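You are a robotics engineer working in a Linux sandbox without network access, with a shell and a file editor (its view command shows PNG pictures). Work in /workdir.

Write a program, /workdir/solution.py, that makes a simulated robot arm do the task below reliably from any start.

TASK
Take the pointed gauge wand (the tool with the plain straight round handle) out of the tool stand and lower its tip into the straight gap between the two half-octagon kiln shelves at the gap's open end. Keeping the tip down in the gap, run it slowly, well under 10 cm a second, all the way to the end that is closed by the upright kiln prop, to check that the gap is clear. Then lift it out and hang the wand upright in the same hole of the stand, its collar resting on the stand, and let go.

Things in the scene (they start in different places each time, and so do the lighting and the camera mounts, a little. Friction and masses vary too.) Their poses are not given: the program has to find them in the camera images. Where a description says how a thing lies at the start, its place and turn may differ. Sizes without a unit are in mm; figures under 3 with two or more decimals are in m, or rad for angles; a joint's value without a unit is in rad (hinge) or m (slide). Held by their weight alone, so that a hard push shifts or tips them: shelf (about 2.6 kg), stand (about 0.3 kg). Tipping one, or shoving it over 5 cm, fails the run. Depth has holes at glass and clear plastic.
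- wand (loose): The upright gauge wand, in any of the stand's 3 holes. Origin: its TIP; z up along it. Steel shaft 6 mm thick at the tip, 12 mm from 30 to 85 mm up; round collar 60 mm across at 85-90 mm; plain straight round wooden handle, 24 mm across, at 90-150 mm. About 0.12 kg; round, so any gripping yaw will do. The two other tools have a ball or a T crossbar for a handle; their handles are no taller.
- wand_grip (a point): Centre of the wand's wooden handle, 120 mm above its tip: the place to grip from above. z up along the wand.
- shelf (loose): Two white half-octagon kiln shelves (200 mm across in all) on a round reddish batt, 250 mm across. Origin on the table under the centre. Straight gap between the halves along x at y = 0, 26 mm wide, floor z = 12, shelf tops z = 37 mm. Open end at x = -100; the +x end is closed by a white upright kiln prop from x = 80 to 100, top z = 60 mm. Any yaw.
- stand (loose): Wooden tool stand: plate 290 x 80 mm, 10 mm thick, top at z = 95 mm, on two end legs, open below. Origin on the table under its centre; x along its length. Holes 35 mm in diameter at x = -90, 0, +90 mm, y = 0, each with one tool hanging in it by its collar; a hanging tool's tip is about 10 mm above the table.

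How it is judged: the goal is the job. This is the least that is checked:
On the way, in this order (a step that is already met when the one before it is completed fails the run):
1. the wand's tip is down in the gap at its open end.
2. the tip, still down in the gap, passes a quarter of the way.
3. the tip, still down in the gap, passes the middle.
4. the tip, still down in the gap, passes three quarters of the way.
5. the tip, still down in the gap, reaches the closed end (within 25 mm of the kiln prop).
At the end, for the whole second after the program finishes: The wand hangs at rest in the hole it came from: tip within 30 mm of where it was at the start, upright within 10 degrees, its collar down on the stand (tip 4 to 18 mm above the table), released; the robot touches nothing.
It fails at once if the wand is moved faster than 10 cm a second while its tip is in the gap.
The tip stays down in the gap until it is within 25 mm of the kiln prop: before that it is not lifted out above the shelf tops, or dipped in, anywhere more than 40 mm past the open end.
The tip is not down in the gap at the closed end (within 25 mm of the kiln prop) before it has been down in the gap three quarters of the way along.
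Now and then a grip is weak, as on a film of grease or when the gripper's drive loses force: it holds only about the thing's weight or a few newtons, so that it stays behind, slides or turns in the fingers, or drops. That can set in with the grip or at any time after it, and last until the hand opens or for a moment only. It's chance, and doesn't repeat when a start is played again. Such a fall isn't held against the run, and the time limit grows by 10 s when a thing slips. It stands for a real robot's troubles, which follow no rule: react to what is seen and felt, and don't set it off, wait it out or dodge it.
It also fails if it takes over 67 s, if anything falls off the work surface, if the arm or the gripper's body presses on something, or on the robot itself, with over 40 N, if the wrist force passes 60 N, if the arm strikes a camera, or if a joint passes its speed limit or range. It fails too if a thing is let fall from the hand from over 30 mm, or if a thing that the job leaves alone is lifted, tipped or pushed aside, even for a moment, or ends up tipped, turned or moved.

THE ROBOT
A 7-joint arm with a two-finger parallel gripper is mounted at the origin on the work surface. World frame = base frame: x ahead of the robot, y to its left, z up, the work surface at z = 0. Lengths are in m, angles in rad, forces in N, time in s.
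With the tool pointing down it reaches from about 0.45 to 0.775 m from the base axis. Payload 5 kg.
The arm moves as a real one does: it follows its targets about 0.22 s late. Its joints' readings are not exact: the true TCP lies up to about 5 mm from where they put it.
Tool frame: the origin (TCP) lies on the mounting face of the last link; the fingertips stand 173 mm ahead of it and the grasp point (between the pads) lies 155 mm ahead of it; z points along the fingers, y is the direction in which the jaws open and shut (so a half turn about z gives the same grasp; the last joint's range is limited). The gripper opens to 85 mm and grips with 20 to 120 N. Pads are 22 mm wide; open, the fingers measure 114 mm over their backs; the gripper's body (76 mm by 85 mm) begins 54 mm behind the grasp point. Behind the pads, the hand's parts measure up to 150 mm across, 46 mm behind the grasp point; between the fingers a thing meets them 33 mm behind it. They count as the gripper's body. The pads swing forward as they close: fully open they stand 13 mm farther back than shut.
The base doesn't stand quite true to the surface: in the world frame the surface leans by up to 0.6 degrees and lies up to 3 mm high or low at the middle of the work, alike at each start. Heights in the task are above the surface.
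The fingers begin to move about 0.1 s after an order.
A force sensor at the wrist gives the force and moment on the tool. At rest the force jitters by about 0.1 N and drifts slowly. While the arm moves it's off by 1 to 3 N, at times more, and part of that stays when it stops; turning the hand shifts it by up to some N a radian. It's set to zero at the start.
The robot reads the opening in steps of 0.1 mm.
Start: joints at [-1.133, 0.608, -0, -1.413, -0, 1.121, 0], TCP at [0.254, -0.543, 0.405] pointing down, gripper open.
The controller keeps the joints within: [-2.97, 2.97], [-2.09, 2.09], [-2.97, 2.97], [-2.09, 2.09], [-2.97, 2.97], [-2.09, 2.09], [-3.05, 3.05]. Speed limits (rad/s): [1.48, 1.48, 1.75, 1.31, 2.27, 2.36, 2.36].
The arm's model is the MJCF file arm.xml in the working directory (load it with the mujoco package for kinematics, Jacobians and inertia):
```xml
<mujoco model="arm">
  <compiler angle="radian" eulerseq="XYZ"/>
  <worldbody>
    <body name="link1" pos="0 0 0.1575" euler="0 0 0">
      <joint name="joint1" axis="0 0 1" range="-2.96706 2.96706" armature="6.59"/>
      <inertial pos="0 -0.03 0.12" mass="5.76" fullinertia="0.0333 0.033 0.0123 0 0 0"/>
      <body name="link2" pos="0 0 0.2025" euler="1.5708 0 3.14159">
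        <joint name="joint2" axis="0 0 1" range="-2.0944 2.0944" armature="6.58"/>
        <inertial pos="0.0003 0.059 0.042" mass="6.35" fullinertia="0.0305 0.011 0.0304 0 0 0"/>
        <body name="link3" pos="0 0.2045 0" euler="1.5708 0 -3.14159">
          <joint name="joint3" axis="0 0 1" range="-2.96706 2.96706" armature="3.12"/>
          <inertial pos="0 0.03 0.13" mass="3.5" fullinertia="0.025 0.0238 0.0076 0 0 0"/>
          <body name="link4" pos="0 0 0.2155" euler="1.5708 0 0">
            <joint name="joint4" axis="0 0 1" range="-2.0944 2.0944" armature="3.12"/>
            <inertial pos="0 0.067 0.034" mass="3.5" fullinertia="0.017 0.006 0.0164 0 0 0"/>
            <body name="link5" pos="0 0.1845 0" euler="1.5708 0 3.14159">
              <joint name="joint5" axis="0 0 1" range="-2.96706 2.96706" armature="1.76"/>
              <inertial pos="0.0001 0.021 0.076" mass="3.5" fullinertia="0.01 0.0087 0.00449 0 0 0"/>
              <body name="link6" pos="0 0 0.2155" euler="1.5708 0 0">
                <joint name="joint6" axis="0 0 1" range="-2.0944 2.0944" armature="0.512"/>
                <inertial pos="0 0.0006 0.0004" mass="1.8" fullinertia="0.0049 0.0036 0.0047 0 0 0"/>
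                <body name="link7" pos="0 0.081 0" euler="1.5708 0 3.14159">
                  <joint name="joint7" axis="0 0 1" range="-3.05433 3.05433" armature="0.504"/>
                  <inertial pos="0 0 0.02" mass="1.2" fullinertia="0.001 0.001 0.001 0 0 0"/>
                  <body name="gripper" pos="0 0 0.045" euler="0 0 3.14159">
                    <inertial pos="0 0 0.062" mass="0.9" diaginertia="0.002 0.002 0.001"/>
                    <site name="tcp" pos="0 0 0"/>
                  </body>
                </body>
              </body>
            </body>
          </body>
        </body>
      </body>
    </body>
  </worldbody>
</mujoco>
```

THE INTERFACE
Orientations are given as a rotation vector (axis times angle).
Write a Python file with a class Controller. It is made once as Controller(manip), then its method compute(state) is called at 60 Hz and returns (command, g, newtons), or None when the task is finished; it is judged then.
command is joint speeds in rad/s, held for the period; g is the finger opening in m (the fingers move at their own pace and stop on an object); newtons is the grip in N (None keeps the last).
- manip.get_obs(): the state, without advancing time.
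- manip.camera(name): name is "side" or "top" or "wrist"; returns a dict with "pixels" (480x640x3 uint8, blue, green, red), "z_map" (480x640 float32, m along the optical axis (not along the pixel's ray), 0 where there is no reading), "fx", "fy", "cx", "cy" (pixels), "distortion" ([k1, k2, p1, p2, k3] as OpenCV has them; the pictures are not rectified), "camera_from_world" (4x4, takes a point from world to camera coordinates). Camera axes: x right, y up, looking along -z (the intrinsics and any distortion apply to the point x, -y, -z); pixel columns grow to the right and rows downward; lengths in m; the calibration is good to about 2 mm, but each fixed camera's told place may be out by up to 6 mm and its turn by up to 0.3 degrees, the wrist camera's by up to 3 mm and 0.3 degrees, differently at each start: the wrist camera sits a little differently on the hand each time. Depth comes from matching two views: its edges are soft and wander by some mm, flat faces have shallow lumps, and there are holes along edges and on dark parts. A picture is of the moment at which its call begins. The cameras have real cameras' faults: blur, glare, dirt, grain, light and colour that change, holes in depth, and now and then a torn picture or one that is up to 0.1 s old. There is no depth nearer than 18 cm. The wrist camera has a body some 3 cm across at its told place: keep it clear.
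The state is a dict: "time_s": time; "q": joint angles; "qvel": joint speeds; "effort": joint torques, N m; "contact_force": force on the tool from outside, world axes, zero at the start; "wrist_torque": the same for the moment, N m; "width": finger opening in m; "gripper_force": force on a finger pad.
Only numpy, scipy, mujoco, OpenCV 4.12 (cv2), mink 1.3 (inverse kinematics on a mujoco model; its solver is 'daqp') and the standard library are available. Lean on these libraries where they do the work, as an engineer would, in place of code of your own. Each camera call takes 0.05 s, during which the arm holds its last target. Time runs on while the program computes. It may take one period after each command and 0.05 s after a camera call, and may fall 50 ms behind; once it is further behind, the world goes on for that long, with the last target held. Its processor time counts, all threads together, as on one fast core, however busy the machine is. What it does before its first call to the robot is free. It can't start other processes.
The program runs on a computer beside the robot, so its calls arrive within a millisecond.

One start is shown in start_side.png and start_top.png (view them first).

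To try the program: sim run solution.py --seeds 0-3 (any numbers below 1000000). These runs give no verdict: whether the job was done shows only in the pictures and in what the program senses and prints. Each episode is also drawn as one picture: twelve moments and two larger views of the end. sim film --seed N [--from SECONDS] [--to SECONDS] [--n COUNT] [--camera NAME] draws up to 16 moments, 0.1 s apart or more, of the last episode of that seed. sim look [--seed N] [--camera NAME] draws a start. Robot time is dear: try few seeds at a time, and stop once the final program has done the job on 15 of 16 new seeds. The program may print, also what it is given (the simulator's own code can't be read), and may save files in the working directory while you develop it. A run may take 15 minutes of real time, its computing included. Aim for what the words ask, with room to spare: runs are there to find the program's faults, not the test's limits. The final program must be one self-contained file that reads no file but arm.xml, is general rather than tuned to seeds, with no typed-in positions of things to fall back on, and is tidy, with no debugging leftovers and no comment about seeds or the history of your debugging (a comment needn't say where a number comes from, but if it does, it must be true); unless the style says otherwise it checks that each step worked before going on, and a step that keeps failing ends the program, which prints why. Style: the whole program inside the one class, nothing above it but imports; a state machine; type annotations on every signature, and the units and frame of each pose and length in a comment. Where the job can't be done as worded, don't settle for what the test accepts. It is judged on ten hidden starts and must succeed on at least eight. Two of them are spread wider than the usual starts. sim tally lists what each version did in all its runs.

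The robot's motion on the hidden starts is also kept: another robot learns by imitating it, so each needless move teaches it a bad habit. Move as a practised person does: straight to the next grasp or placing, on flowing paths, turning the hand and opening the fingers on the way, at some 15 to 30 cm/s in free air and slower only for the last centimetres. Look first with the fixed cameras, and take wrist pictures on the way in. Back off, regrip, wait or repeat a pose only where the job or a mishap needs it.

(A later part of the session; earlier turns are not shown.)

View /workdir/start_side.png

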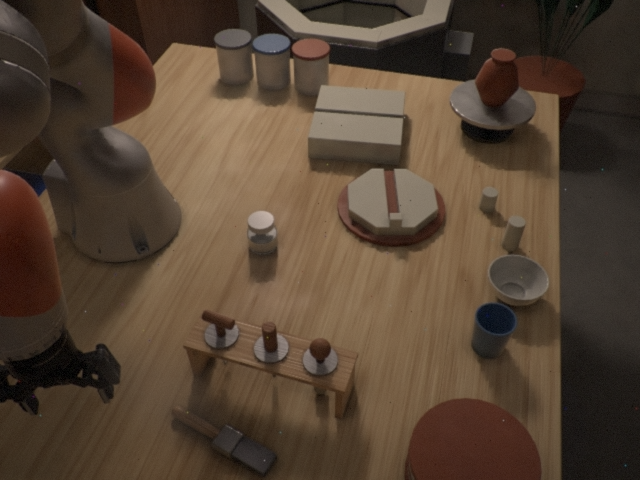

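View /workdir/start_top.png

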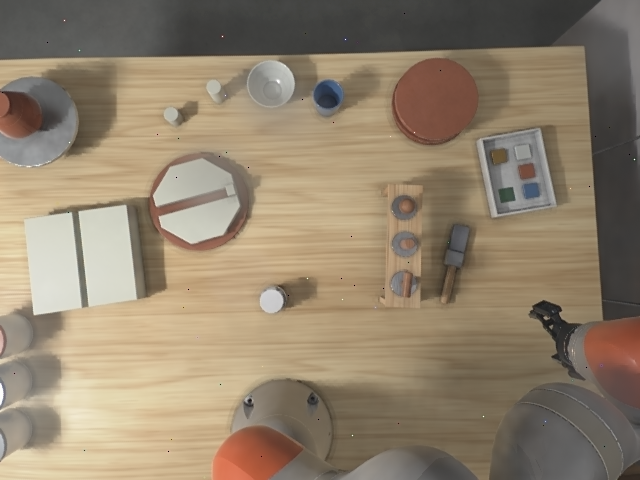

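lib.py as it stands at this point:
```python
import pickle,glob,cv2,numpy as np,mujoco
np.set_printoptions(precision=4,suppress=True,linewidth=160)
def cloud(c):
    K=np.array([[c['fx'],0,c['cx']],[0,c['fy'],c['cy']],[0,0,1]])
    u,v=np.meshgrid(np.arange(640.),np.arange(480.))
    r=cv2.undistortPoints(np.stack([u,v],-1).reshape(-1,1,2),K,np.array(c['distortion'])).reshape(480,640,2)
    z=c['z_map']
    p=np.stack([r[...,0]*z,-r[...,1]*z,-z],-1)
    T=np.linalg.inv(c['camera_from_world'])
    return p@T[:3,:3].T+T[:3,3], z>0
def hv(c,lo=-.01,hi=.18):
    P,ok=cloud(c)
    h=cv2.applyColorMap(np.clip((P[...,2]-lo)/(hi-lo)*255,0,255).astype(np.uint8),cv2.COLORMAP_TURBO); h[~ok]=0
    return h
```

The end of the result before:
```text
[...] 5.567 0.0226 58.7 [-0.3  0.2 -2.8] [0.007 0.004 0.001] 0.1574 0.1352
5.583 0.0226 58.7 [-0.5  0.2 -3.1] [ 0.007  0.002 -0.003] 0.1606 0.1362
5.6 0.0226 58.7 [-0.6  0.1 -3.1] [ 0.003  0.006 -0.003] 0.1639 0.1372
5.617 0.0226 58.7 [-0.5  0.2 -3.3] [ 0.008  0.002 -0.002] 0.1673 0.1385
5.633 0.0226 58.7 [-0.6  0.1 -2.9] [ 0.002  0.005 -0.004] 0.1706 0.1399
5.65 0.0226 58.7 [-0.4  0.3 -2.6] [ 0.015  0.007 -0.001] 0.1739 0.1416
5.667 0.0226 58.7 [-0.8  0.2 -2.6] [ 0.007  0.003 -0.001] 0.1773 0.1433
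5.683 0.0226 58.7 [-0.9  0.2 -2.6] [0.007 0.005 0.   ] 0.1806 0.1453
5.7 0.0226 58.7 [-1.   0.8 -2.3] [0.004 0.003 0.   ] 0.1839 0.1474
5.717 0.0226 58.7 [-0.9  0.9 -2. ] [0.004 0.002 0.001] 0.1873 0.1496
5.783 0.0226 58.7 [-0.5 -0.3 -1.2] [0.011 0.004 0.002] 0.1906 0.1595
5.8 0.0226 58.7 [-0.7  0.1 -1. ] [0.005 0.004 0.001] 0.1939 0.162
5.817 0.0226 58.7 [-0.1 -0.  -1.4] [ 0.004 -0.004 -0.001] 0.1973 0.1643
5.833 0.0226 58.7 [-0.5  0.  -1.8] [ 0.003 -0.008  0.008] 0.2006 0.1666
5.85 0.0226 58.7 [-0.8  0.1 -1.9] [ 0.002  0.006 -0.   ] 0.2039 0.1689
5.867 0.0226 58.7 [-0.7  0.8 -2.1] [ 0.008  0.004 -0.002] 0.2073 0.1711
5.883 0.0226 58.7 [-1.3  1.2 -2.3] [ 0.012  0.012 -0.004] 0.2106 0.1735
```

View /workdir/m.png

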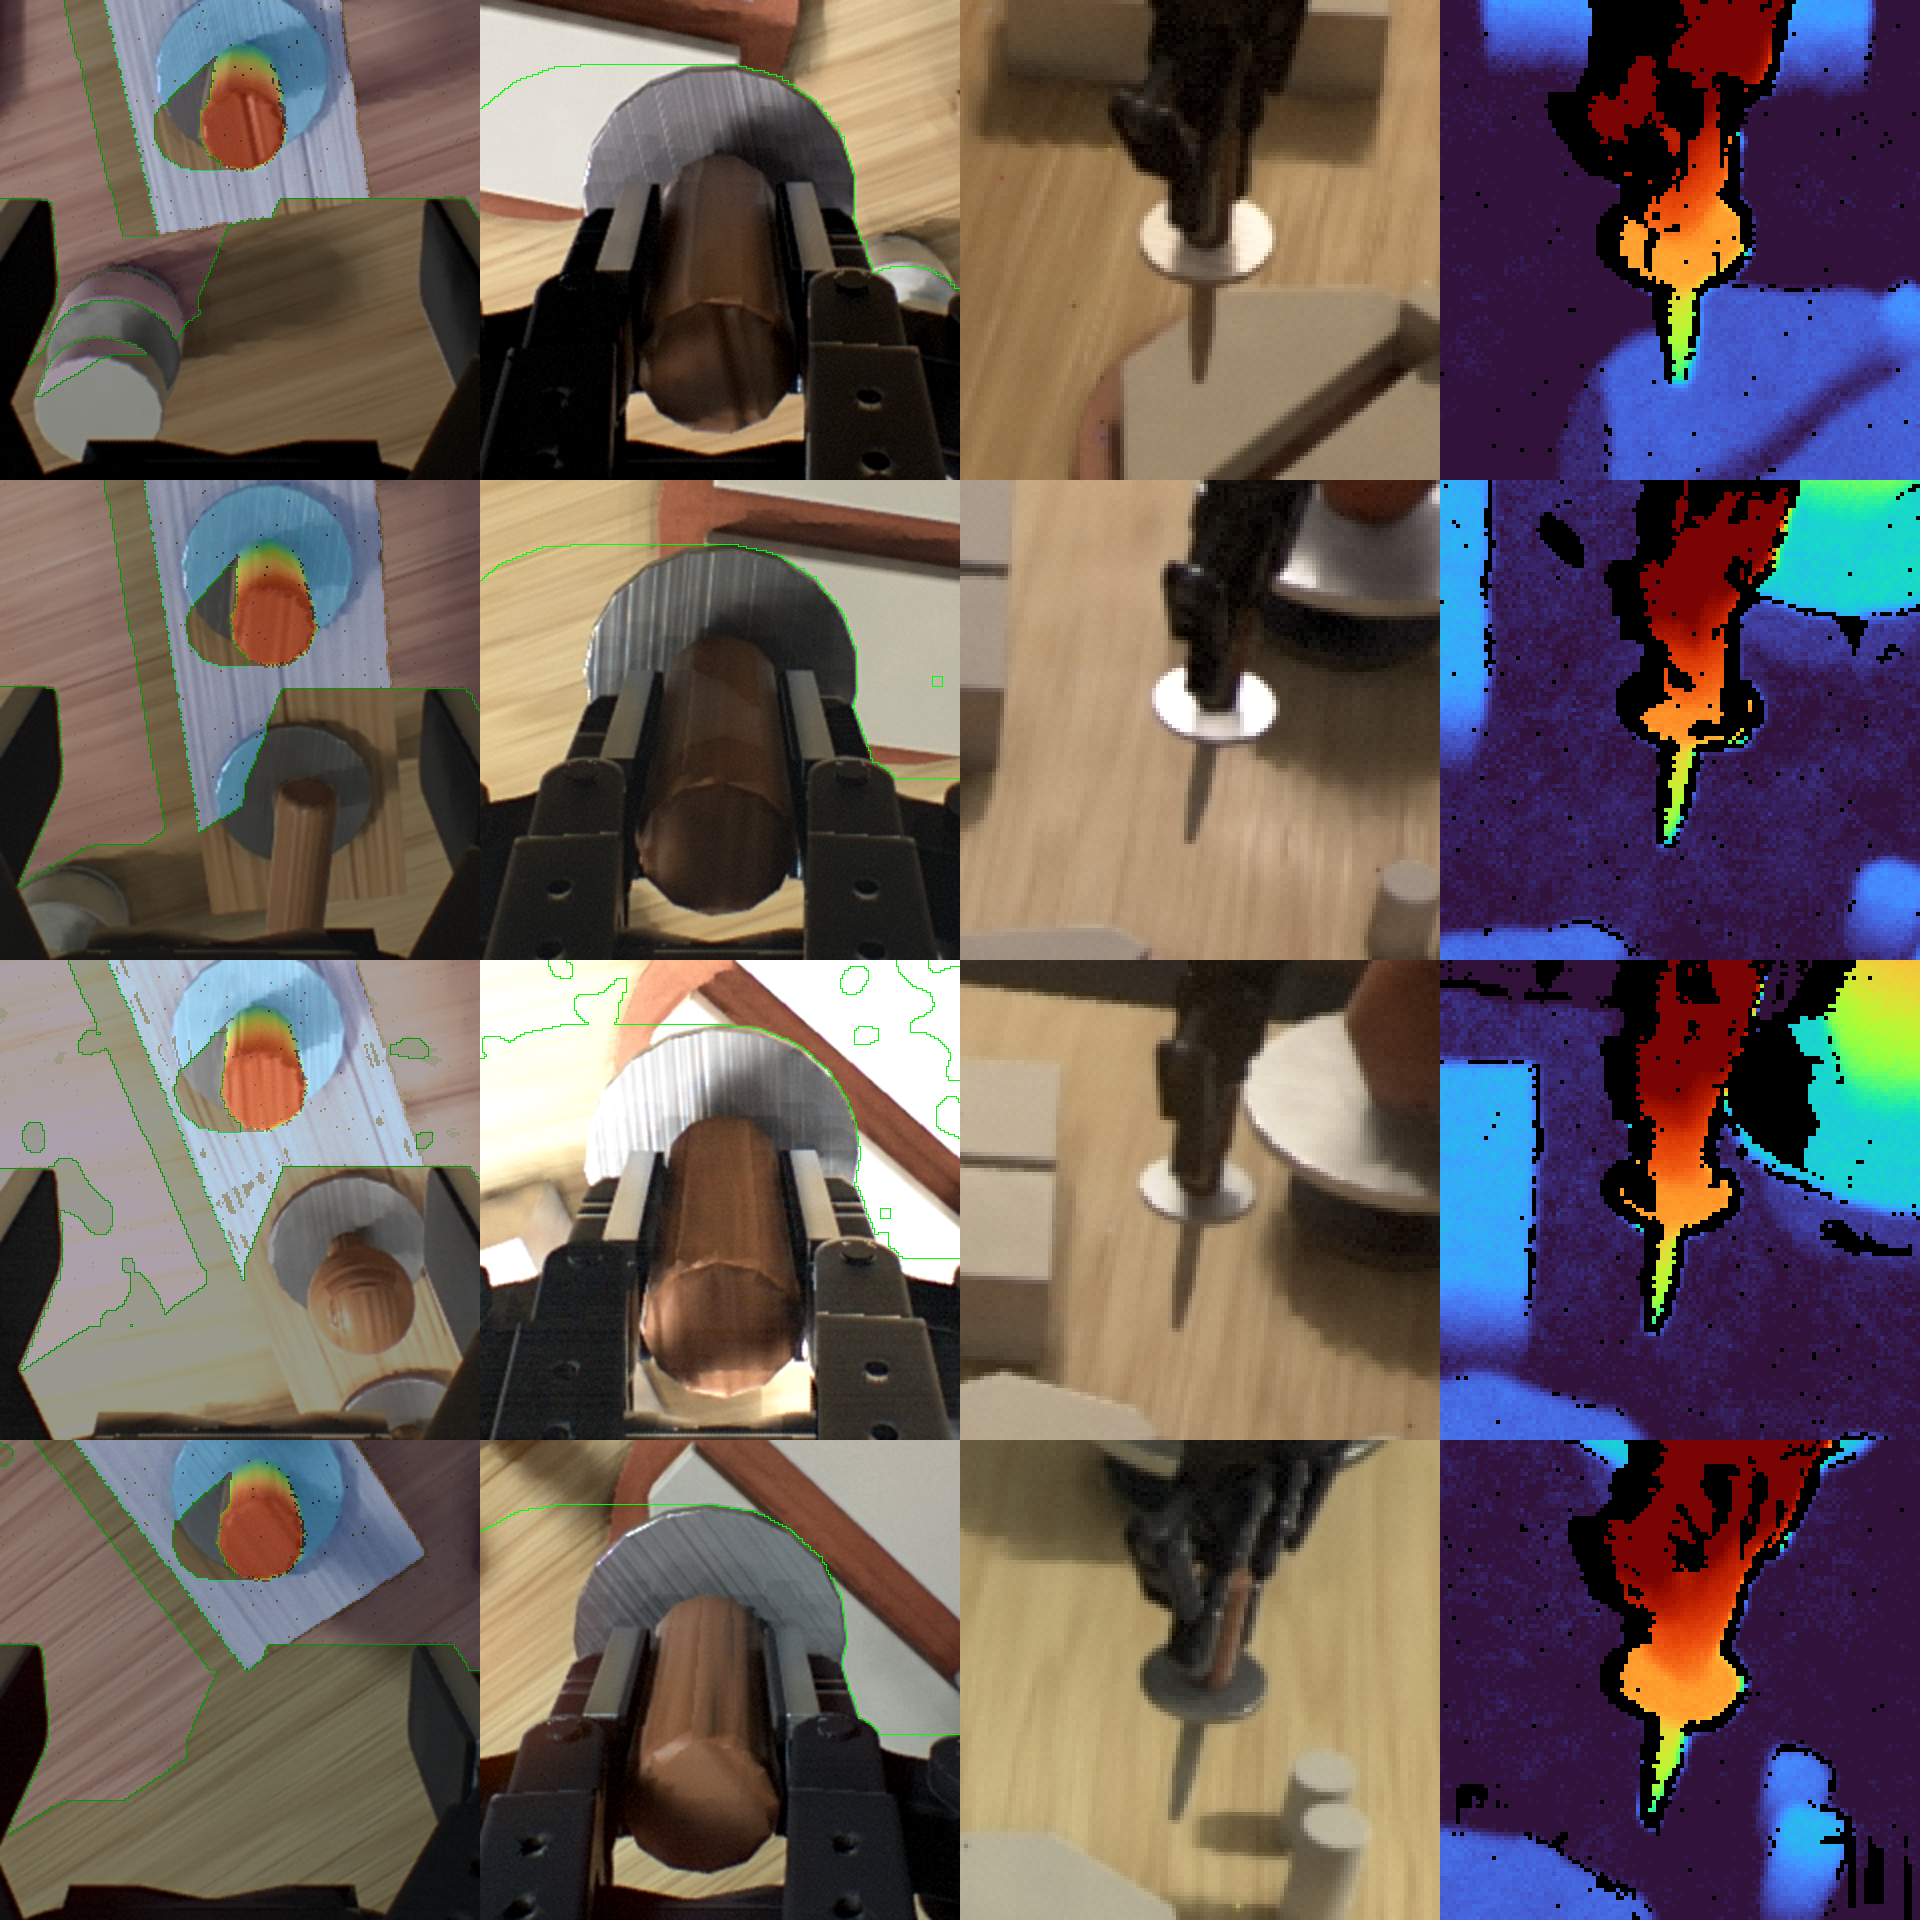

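```bash
cd /workdir; cat > t1.py <<'E'
from lib import *
import time
from scipy.optimize import least_squares
ext=lambda a,b: np.where((a>0)&(b>0),np.hypot(a,b),np.maximum(a,b))
def sdf(P,w):
    c,n=np.cos(w[3]),np.sin(w[3]); Q=P-w[:3]; x=c*Q[:,0]+n*Q[:,1]; y=abs(c*Q[:,1]-n*Q[:,0]); z=Q[:,2]
    o=np.maximum(np.maximum(np.maximum(abs(x),y),(abs(x)+y)*.7071)-.1,.013-y)
    return np.minimum(np.minimum(z-.012,ext(o,z-.037)),ext(np.maximum(abs(x-.09)-.01,y-.013),z-.06))
def wsdf(P,w):
    Q=P-w;r=np.hypot(Q[:,0],Q[:,1]);z=Q[:,2]
    return np.minimum(ext(r-.012,z-.15),ext(r-.03,z-.09))
F=sorted(glob.glob('data/proto*'));ims=[]
I=[[.567,.046,0,1.009],[.633,.087,0,4.22],[.664,.072,0,3.31],[.566,.193,0,3.75]]
for f in F:
  log,pics=pickle.load(open(f,'rb'));print(f)
  R=[l for l in log if l['tag']=='run'];a,b=R[20]['ref'],R[-1]['ref'];u=(b-a)[:2]/np.linalg.norm((b-a)[:2]);w0=np.r_[b[:2]-.066*u,0,np.arctan2(u[1],u[0])]
  g=[l for l in log if l['tag']=='open'][0]['ref']-[0,0,.12]
  for tg in ['lift','carry','lower','run','back']:
    T=np.array([l['wrist_torque'] for l in log if l['tag']==tg][20:]);print(tg,T.min(0),T.max(0))
  for t,n,st,c in pics:
    if n!='wrist': continue
    P,ok=cloud(c);P=P[ok];P[:,2]-=P[:,:2]@[-.006,.009]+.003
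    i=np.searchsorted([l['time_s'] for l in log],st['time_s']);i=min(max(i,1),len(log)-1);v=(log[i-1]['p']-log[i-2]['p'])*60
    if t in('carry','over','lower','run'):
      Q=P[(np.hypot(*(P[:,:2]-w0[:2]).T)<.118)&(P[:,2]<.075)];N=len(Q)
      if N<500: continue
      Q=Q[::len(Q)//3000+1];t0=time.time()
      r=least_squares(lambda w:sdf(Q,w),w0,loss='cauchy',f_scale=.002,x_scale=[1,1,1,10],max_nfev=15)
      print(t,N,((r.x-w0)*1e3).round(1),'v',v.round(2),'inl',(abs(r.fun)<.002).mean().round(2),round(time.time()-t0,3))
      if t in('over','lower'): ims.append(cv2.resize(np.hstack([c['pixels'],hv(c,0,.07)]),(960,360)))
    if t in('approach','hover','down','rel'):
      Q=P[(np.hypot(*(P[:,:2]-g[:2]).T)<.028)&(P[:,2]>.09)];N=len(Q)
      if N<100: continue
      r=least_squares(lambda w:wsdf(Q,w),g*[1,1,0]+[0,0,.01],loss='cauchy',f_scale=.001,max_nfev=15);top=Q[Q[:,2]>r.x[2]+.147]
      print(t,N,((r.x-g*[1,1,0])*1e3).round(1),len(top),((top.mean(0)-g*[1,1,0])*1e3).round(1) if len(top) else '','v',v.round(2),(abs(r.fun)<.002).mean().round(2))
cv2.imwrite('m.png',np.vstack([np.hstack(ims[i:i+2]) for i in range(0,8,2)]))
E
python t1.py
```

View /workdir/m.png

```text
data/proto_1799220504.2.pkl
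lift [ 0.0016 -0.0077 -0.0095] [0.015  0.0117 0.0078]
carry [-0.0971 -0.0369 -0.0116] [0.1167 0.041  0.005 ]
lower [ 0.0019 -0.014  -0.0096] [0.0177 0.0109 0.0067]
run [-0.005  -0.0114 -0.0098] [0.0279 0.0146 0.0036]
back [-0.1271 -0.0505 -0.0098] [0.1135 0.0583 0.0075]
approach 6257 [-2.5  0.7 13.4] 1213 [ -2.5  -1.9 163.2] v [ 0.14  0.24 -0.01] 0.99
approach 5768 [-1.9  0.6 13.6] 1278 [ -1.4  -1.3 163.4] v [ 0.13  0.21 -0.01] 1.0
approach 5301 [-1.7  0.8 13.6] 1307 [ -0.6  -0.7 163.4] v [ 0.11  0.18 -0.01] 0.99
hover 4917 [-1.4  0.6 13.5] 1299 [ -0.    0.1 163.3] v [ 0.  0. -0.] 0.99
down 5295 [-1.6  0.5 13.5] 1386 [  0.1   0.1 163.3] v [-0.   -0.   -0.08] 0.99
down 4720 [-1.8  0.8 13.4] 0  v [ 0.   -0.   -0.12] 1.0
down 5340 [-2.   0.9 13.3] 0  v [ 0.   -0.   -0.12] 1.0
carry 39919 [-0.3  0.3  3.7 -3.7] v [ 0.   -0.    0.19] inl 0.97 0.014
carry 39213 [-0.2  0.3  3.9 -1.9] v [ 0.04  0.14 -0.01] inl 0.97 0.013
carry 40409 [ 0.1  0.7  4.  -1.3] v [ 0.06  0.2  -0.07] inl 0.98 0.018
carry 41128 [0.5 1.  4.  2.8] v [ 0.05  0.17 -0.06] inl 0.98 0.02
over 41662 [0.7 1.2 4.  0.3] v [ 0.  0. -0.] inl 0.98 0.018
lower 52709 [0.5 1.3 3.8 1.5] v [ 0.   -0.   -0.14] inl 0.98 0.013
run 79256 [0.4 1.2 3.8 2.7] v [ 0.01  0.02 -0.01] inl 0.99 0.017
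run 69981 [0.6 1.2 3.8 3.4] v [0.02 0.03 0.  ] inl 0.99 0.014
run 63403 [0.6 1.4 3.7 0.3] v [0.02 0.03 0.  ] inl 0.99 0.014
run 61842 [ 0.4  0.8  3.5 -1.5] v [0.02 0.03 0.  ] inl 0.99 0.018
rel 5432 [-1.6 -0.3 13.5] 1452 [  0.3  -0.8 163.3] v [-0.    0.    0.02] 0.99
data/proto_1799220506.5.pkl
lift [-0.0052 -0.018  -0.0119] [0.0075 0.0094 0.0044]
carry [-0.0914 -0.0685 -0.0141] [0.1187 0.0443 0.0052]
lower [-0.0097 -0.015  -0.0125] [0.0102 0.0083 0.0033]
run [-0.0201 -0.0162 -0.0123] [0.0158 0.0072 0.0044]
back [-0.1293 -0.0416 -0.0125] [0.1013 0.0358 0.004 ]
approach 6311 [-1.7  1.3 11. ] 1256 [ -1.8  -1.  160.8] v [ 0.17  0.22 -0.01] 0.99
approach 5514 [-1.5  1.  11.5] 1274 [ -1.1  -0.7 161.2] v [ 0.15  0.19 -0.01] 0.99
approach 5084 [-1.5  0.7 11.7] 1329 [ -0.5  -0.5 161.5] v [ 0.13  0.16 -0.01] 0.99
hover 4860 [-1.6  0.2 11.8] 1242 [  0.1   0.1 161.6] v [0. 0. 0.] 0.99
down 5316 [-1.6  0.3 11.8] 1384 [  0.1   0.1 161.5] v [-0.01 -0.01 -0.09] 0.99
down 4835 [-1.7  0.6 11.8] 0  v [-0.01 -0.01 -0.12] 1.0
down 5395 [-1.9  0.8 11.7] 0  v [-0.01 -0.01 -0.12] 1.0
carry 35138 [-0.7 -2.   1.1 -2.1] v [ 0.11  0.25 -0.03] inl 0.97 0.012
carry 29220 [-0.7 -1.9  1.6 -1.3] v [ 0.11  0.24 -0.03] inl 0.97 0.014
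carry 30266 [-0.6 -1.7  1.8 -4.1] v [ 0.1   0.22 -0.03] inl 0.97 0.015
carry 35204 [-0.8 -1.4  1.8 -0.2] v [ 0.08  0.18 -0.02] inl 0.97 0.013
over 39796 [-0.7 -1.2  1.9  0.3] v [ 0.  0. -0.] inl 0.97 0.012
lower 49742 [-0.7 -0.8  1.9 -3.4] v [-0.01 -0.01 -0.14] inl 0.98 0.016
run 69834 [-0.9 -0.8  2.  -3.2] v [-0.01 -0.02 -0.01] inl 0.98 0.011
run 65053 [-0.6 -1.   2.  -6.3] v [-0.02 -0.04 -0.  ] inl 0.98 0.011
run 65621 [-1.  -1.1  1.9  0.2] v [-0.02 -0.04 -0.  ] inl 0.98 0.011
run 70080 [-1.3 -1.6  1.8 -1.7] v [-0.02 -0.04 -0.  ] inl 0.99 0.014
rel 5495 [-1.7 -1.1 11.8] 1467 [  0.   -1.3 161.6] v [-0.    0.    0.01] 0.99
data/proto_1799220506.7.pkl
lift [-0.0288  0.0988  0.0198] [-0.0108  0.1192  0.035 ]
carry [-0.1326  0.0826  0.0172] [0.1197 0.1257 0.0341]
lower [-0.0357  0.0995  0.0181] [-0.0038  0.1197  0.0321]
run [-0.0347  0.0946  0.012 ] [-0.0017  0.1314  0.0359]
back [-0.1527  0.0638  0.0163] [0.0897 0.1499 0.0371]
approach 7062 [-2.   1.3 13.5] 1376 [ -3.1  -1.8 163.3] v [ 0.19  0.2  -0.01] 0.99
approach 6035 [-2.1  1.1 13.2] 1427 [ -1.6  -0.7 163. ] v [ 0.17  0.18 -0.01] 0.99
approach 5139 [-1.8  0.6 13. ] 1340 [ -0.8  -0.6 162.9] v [ 0.14  0.15 -0.01] 0.99
hover 4880 [-1.5  0.2 13. ] 1257 [  0.1   0.1 162.9] v [0. 0. 0.] 0.99
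down 5374 [-1.8  0.1 13. ] 1408 [ -0.2  -0.2 162.8] v [-0.   -0.01 -0.09] 0.99
down 4743 [-1.8  0.1 12.9] 0  v [-0.   -0.01 -0.12] 1.0
down 5309 [-1.9  0.3 13. ] 0  v [-0.   -0.01 -0.12] 1.0
carry 17131 [-1.8 -1.1  3.  -2.4] v [ 0.02  0.27 -0.03] inl 0.97 0.014
carry 11852 [-1.3 -0.7  3.  -4.2] v [ 0.02  0.26 -0.03] inl 0.99 0.018
carry 13179 [-1.4 -1.2  2.6 -1.6] v [ 0.02  0.23 -0.03] inl 0.97 0.014
carry 19073 [-1.  -0.7  2.3 -2.1] v [ 0.01  0.19 -0.02] inl 0.97 0.013
over 24230 [-1.1 -0.7  2.2 -0.7] v [ 0.  0. -0.] inl 0.97 0.012
lower 28511 [-1.2 -1.   2.2 -4.8] v [-0.01 -0.01 -0.14] inl 0.97 0.011
run 38787 [-1.3 -1.5  2.3 -3. ] v [-0.02 -0.01 -0.01] inl 0.98 0.024
run 47337 [-1.3 -1.3  2.6  0.2] v [-0.03 -0.02  0.  ] inl 0.99 0.018
run 61330 [-1.8 -1.3  2.9 -0.1] v [-0.03 -0.02 -0.  ] inl 0.98 0.014
run 75383 [-1.8 -0.7  3.1 -3.3] v [-0.03 -0.02 -0.  ] inl 0.98 0.015
rel 5524 [-1.8 -1.6 13.1] 1506 [ -0.   -1.6 162.9] v [-0.   -0.    0.01] 0.99
data/proto_1799220507.0.pkl
lift [ 0.0008 -0.0197  0.0173] [0.0161 0.0009 0.0321]
carry [-0.0771 -0.1064  0.0136] [0.1247 0.0613 0.0319]
lower [ 0.     -0.0216  0.0139] [ 0.0293 -0.0009  0.0338]
run [ 0.0046 -0.026   0.0167] [0.0231 0.0086 0.0324]
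back [-0.1229 -0.0555  0.0147] [0.1172 0.0413 0.0353]
approach 5488 [-2.   0.9 12.9] 1116 [ -2.7  -1.4 162.6] v [ 0.17  0.21 -0.01] 0.99
approach 5433 [-1.9  1.1 13.1] 1203 [ -1.7  -0.8 162.8] v [ 0.15  0.19 -0.01] 1.0
approach 5128 [-1.8  0.9 13.3] 1283 [ -0.9  -0.8 163. ] v [ 0.13  0.16 -0.01] 0.99
hover 4770 [-1.5  0.5 13.3] 1316 [  0.   -0.1 163.1] v [ 0.  0. -0.] 0.99
down 5268 [-1.6  0.5 13.3] 1464 [ -0.3  -0.  163. ] v [ 0.   -0.01 -0.09] 0.99
down 4559 [-1.5  0.9 13.1] 0  v [ 0.   -0.01 -0.12] 1.0
down 5323 [-2.   0.9 13.1] 0  v [ 0.   -0.01 -0.12] 1.0
carry 27976 [-2.  -0.9  3.5  3.7] v [ 0.16  0.23 -0.03] inl 0.98 0.019
carry 20369 [-1.8 -0.5  3.6 -4.7] v [ 0.16  0.21 -0.02] inl 0.98 0.019
carry 20141 [-1.5 -0.3  3.4 -1. ] v [ 0.14  0.19 -0.02] inl 0.98 0.02
carry 25847 [-1.6 -0.3  3.1  1.2] v [ 0.11  0.16 -0.02] inl 0.98 0.013
over 31071 [-1.5 -0.3  3.1 -0.7] v [ 0.  0. -0.] inl 0.97 0.014
lower 33849 [-1.5 -0.3  3.  -1.4] v [ 0.01 -0.02 -0.14] inl 0.98 0.017
run 41451 [-2.1 -0.7  2.9 -3.4] v [-0.02 -0.   -0.01] inl 0.99 0.016
run 50879 [-2.3 -0.7  3.1  2.8] v [-0.04 -0.01  0.  ] inl 0.99 0.025
run 67657 [-1.6 -0.5  3.3  4.7] v [-0.04 -0.01  0.  ] inl 0.99 0.015
run 82503 [-1.4  0.2  3.5  1.9] v [-0.04 -0.01  0.  ] inl 0.99 0.014
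rel 5561 [-0.1  1.9 13.3] 1496 [  1.    0.7 163. ] v [-0.    0.    0.02] 0.99
```

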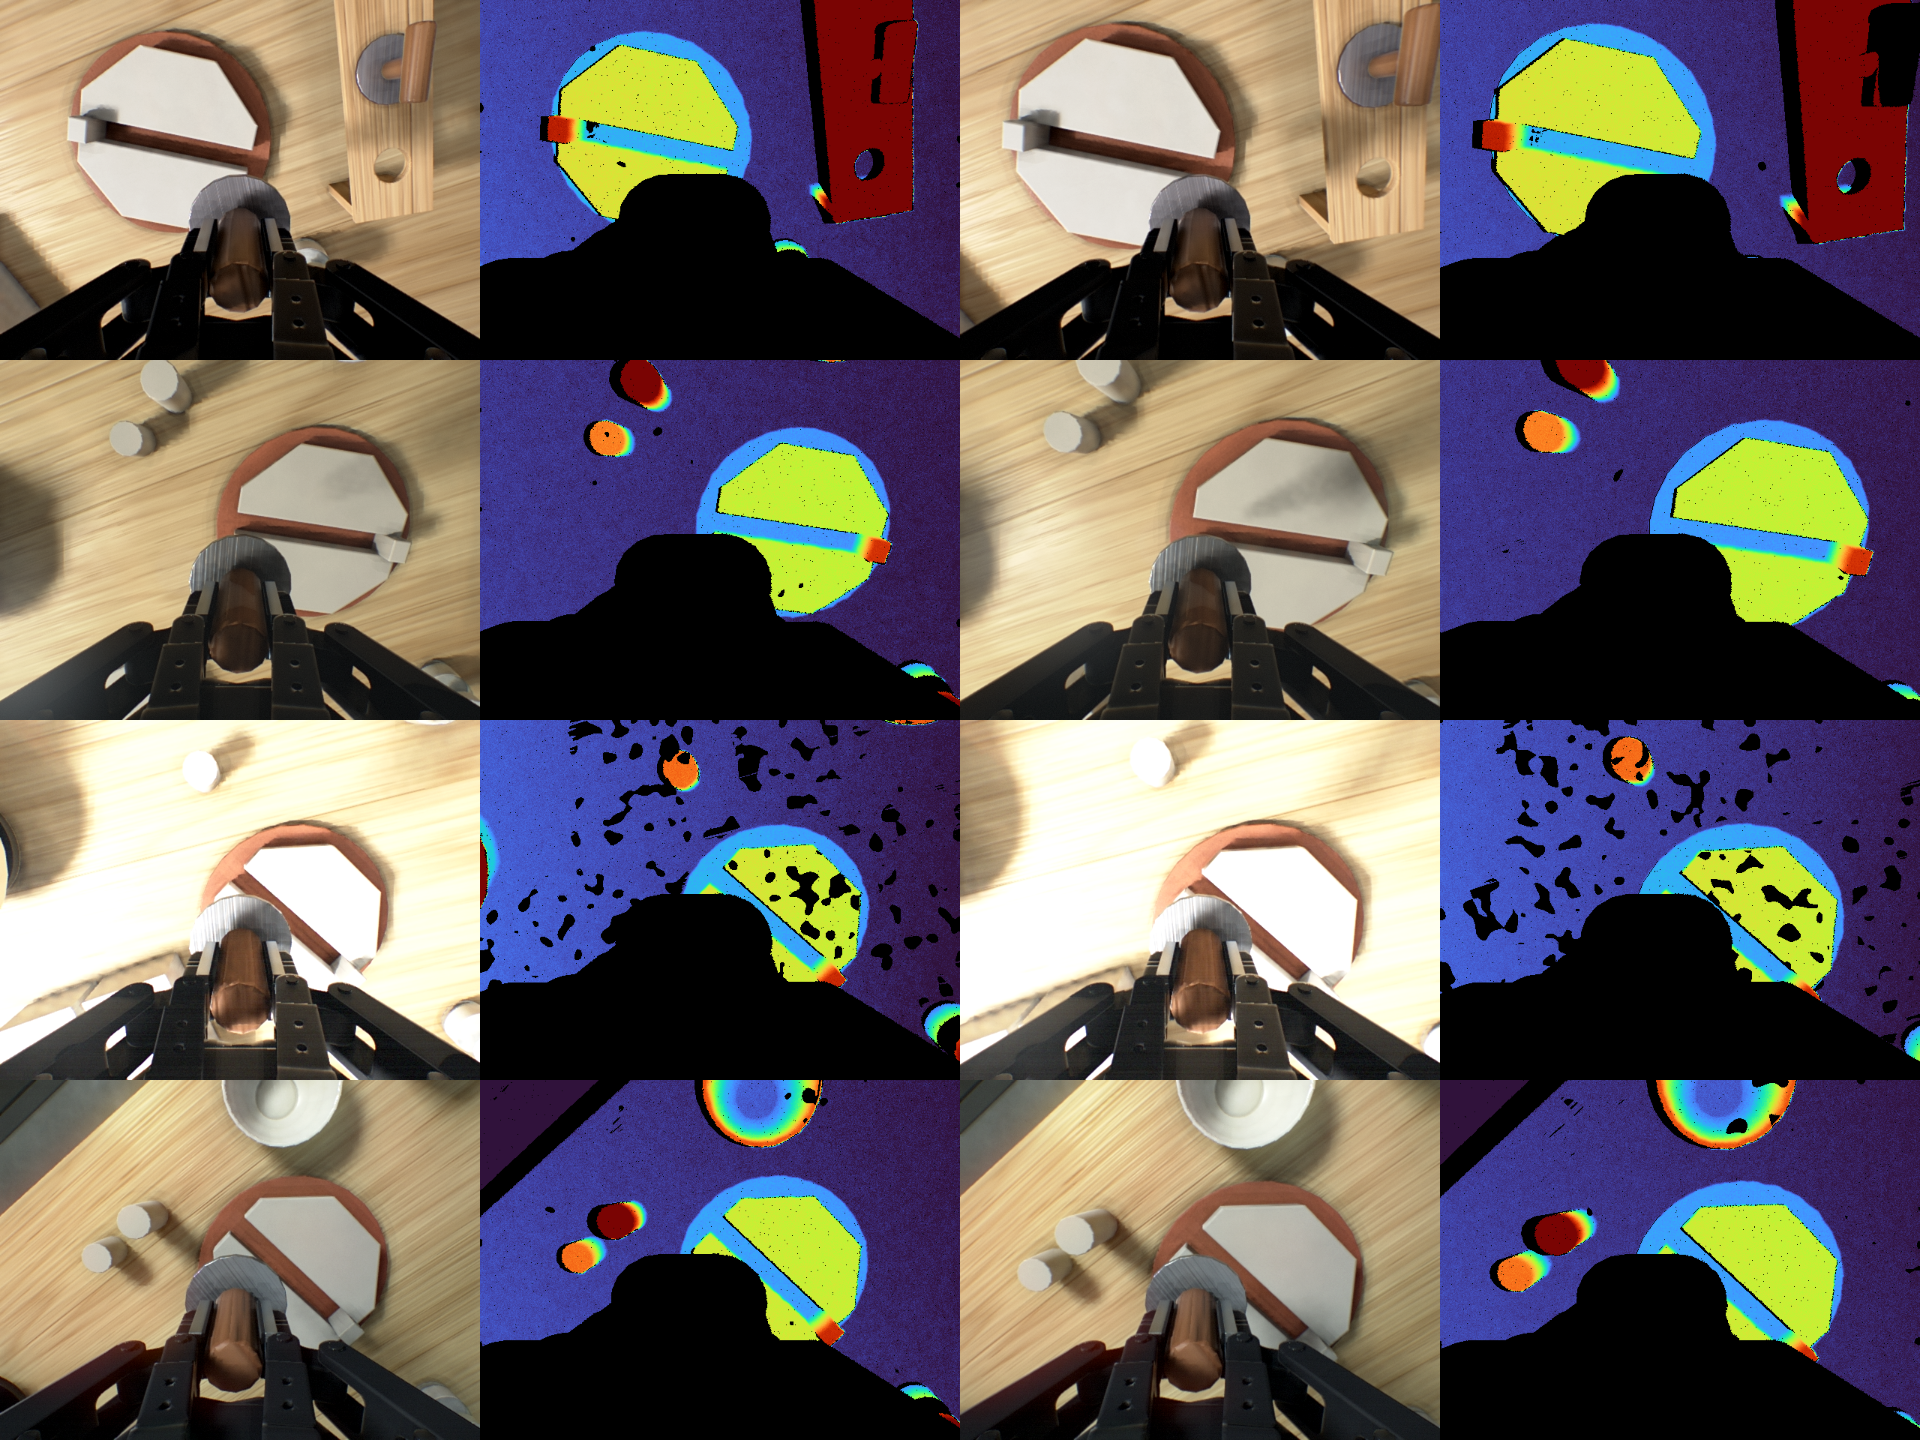

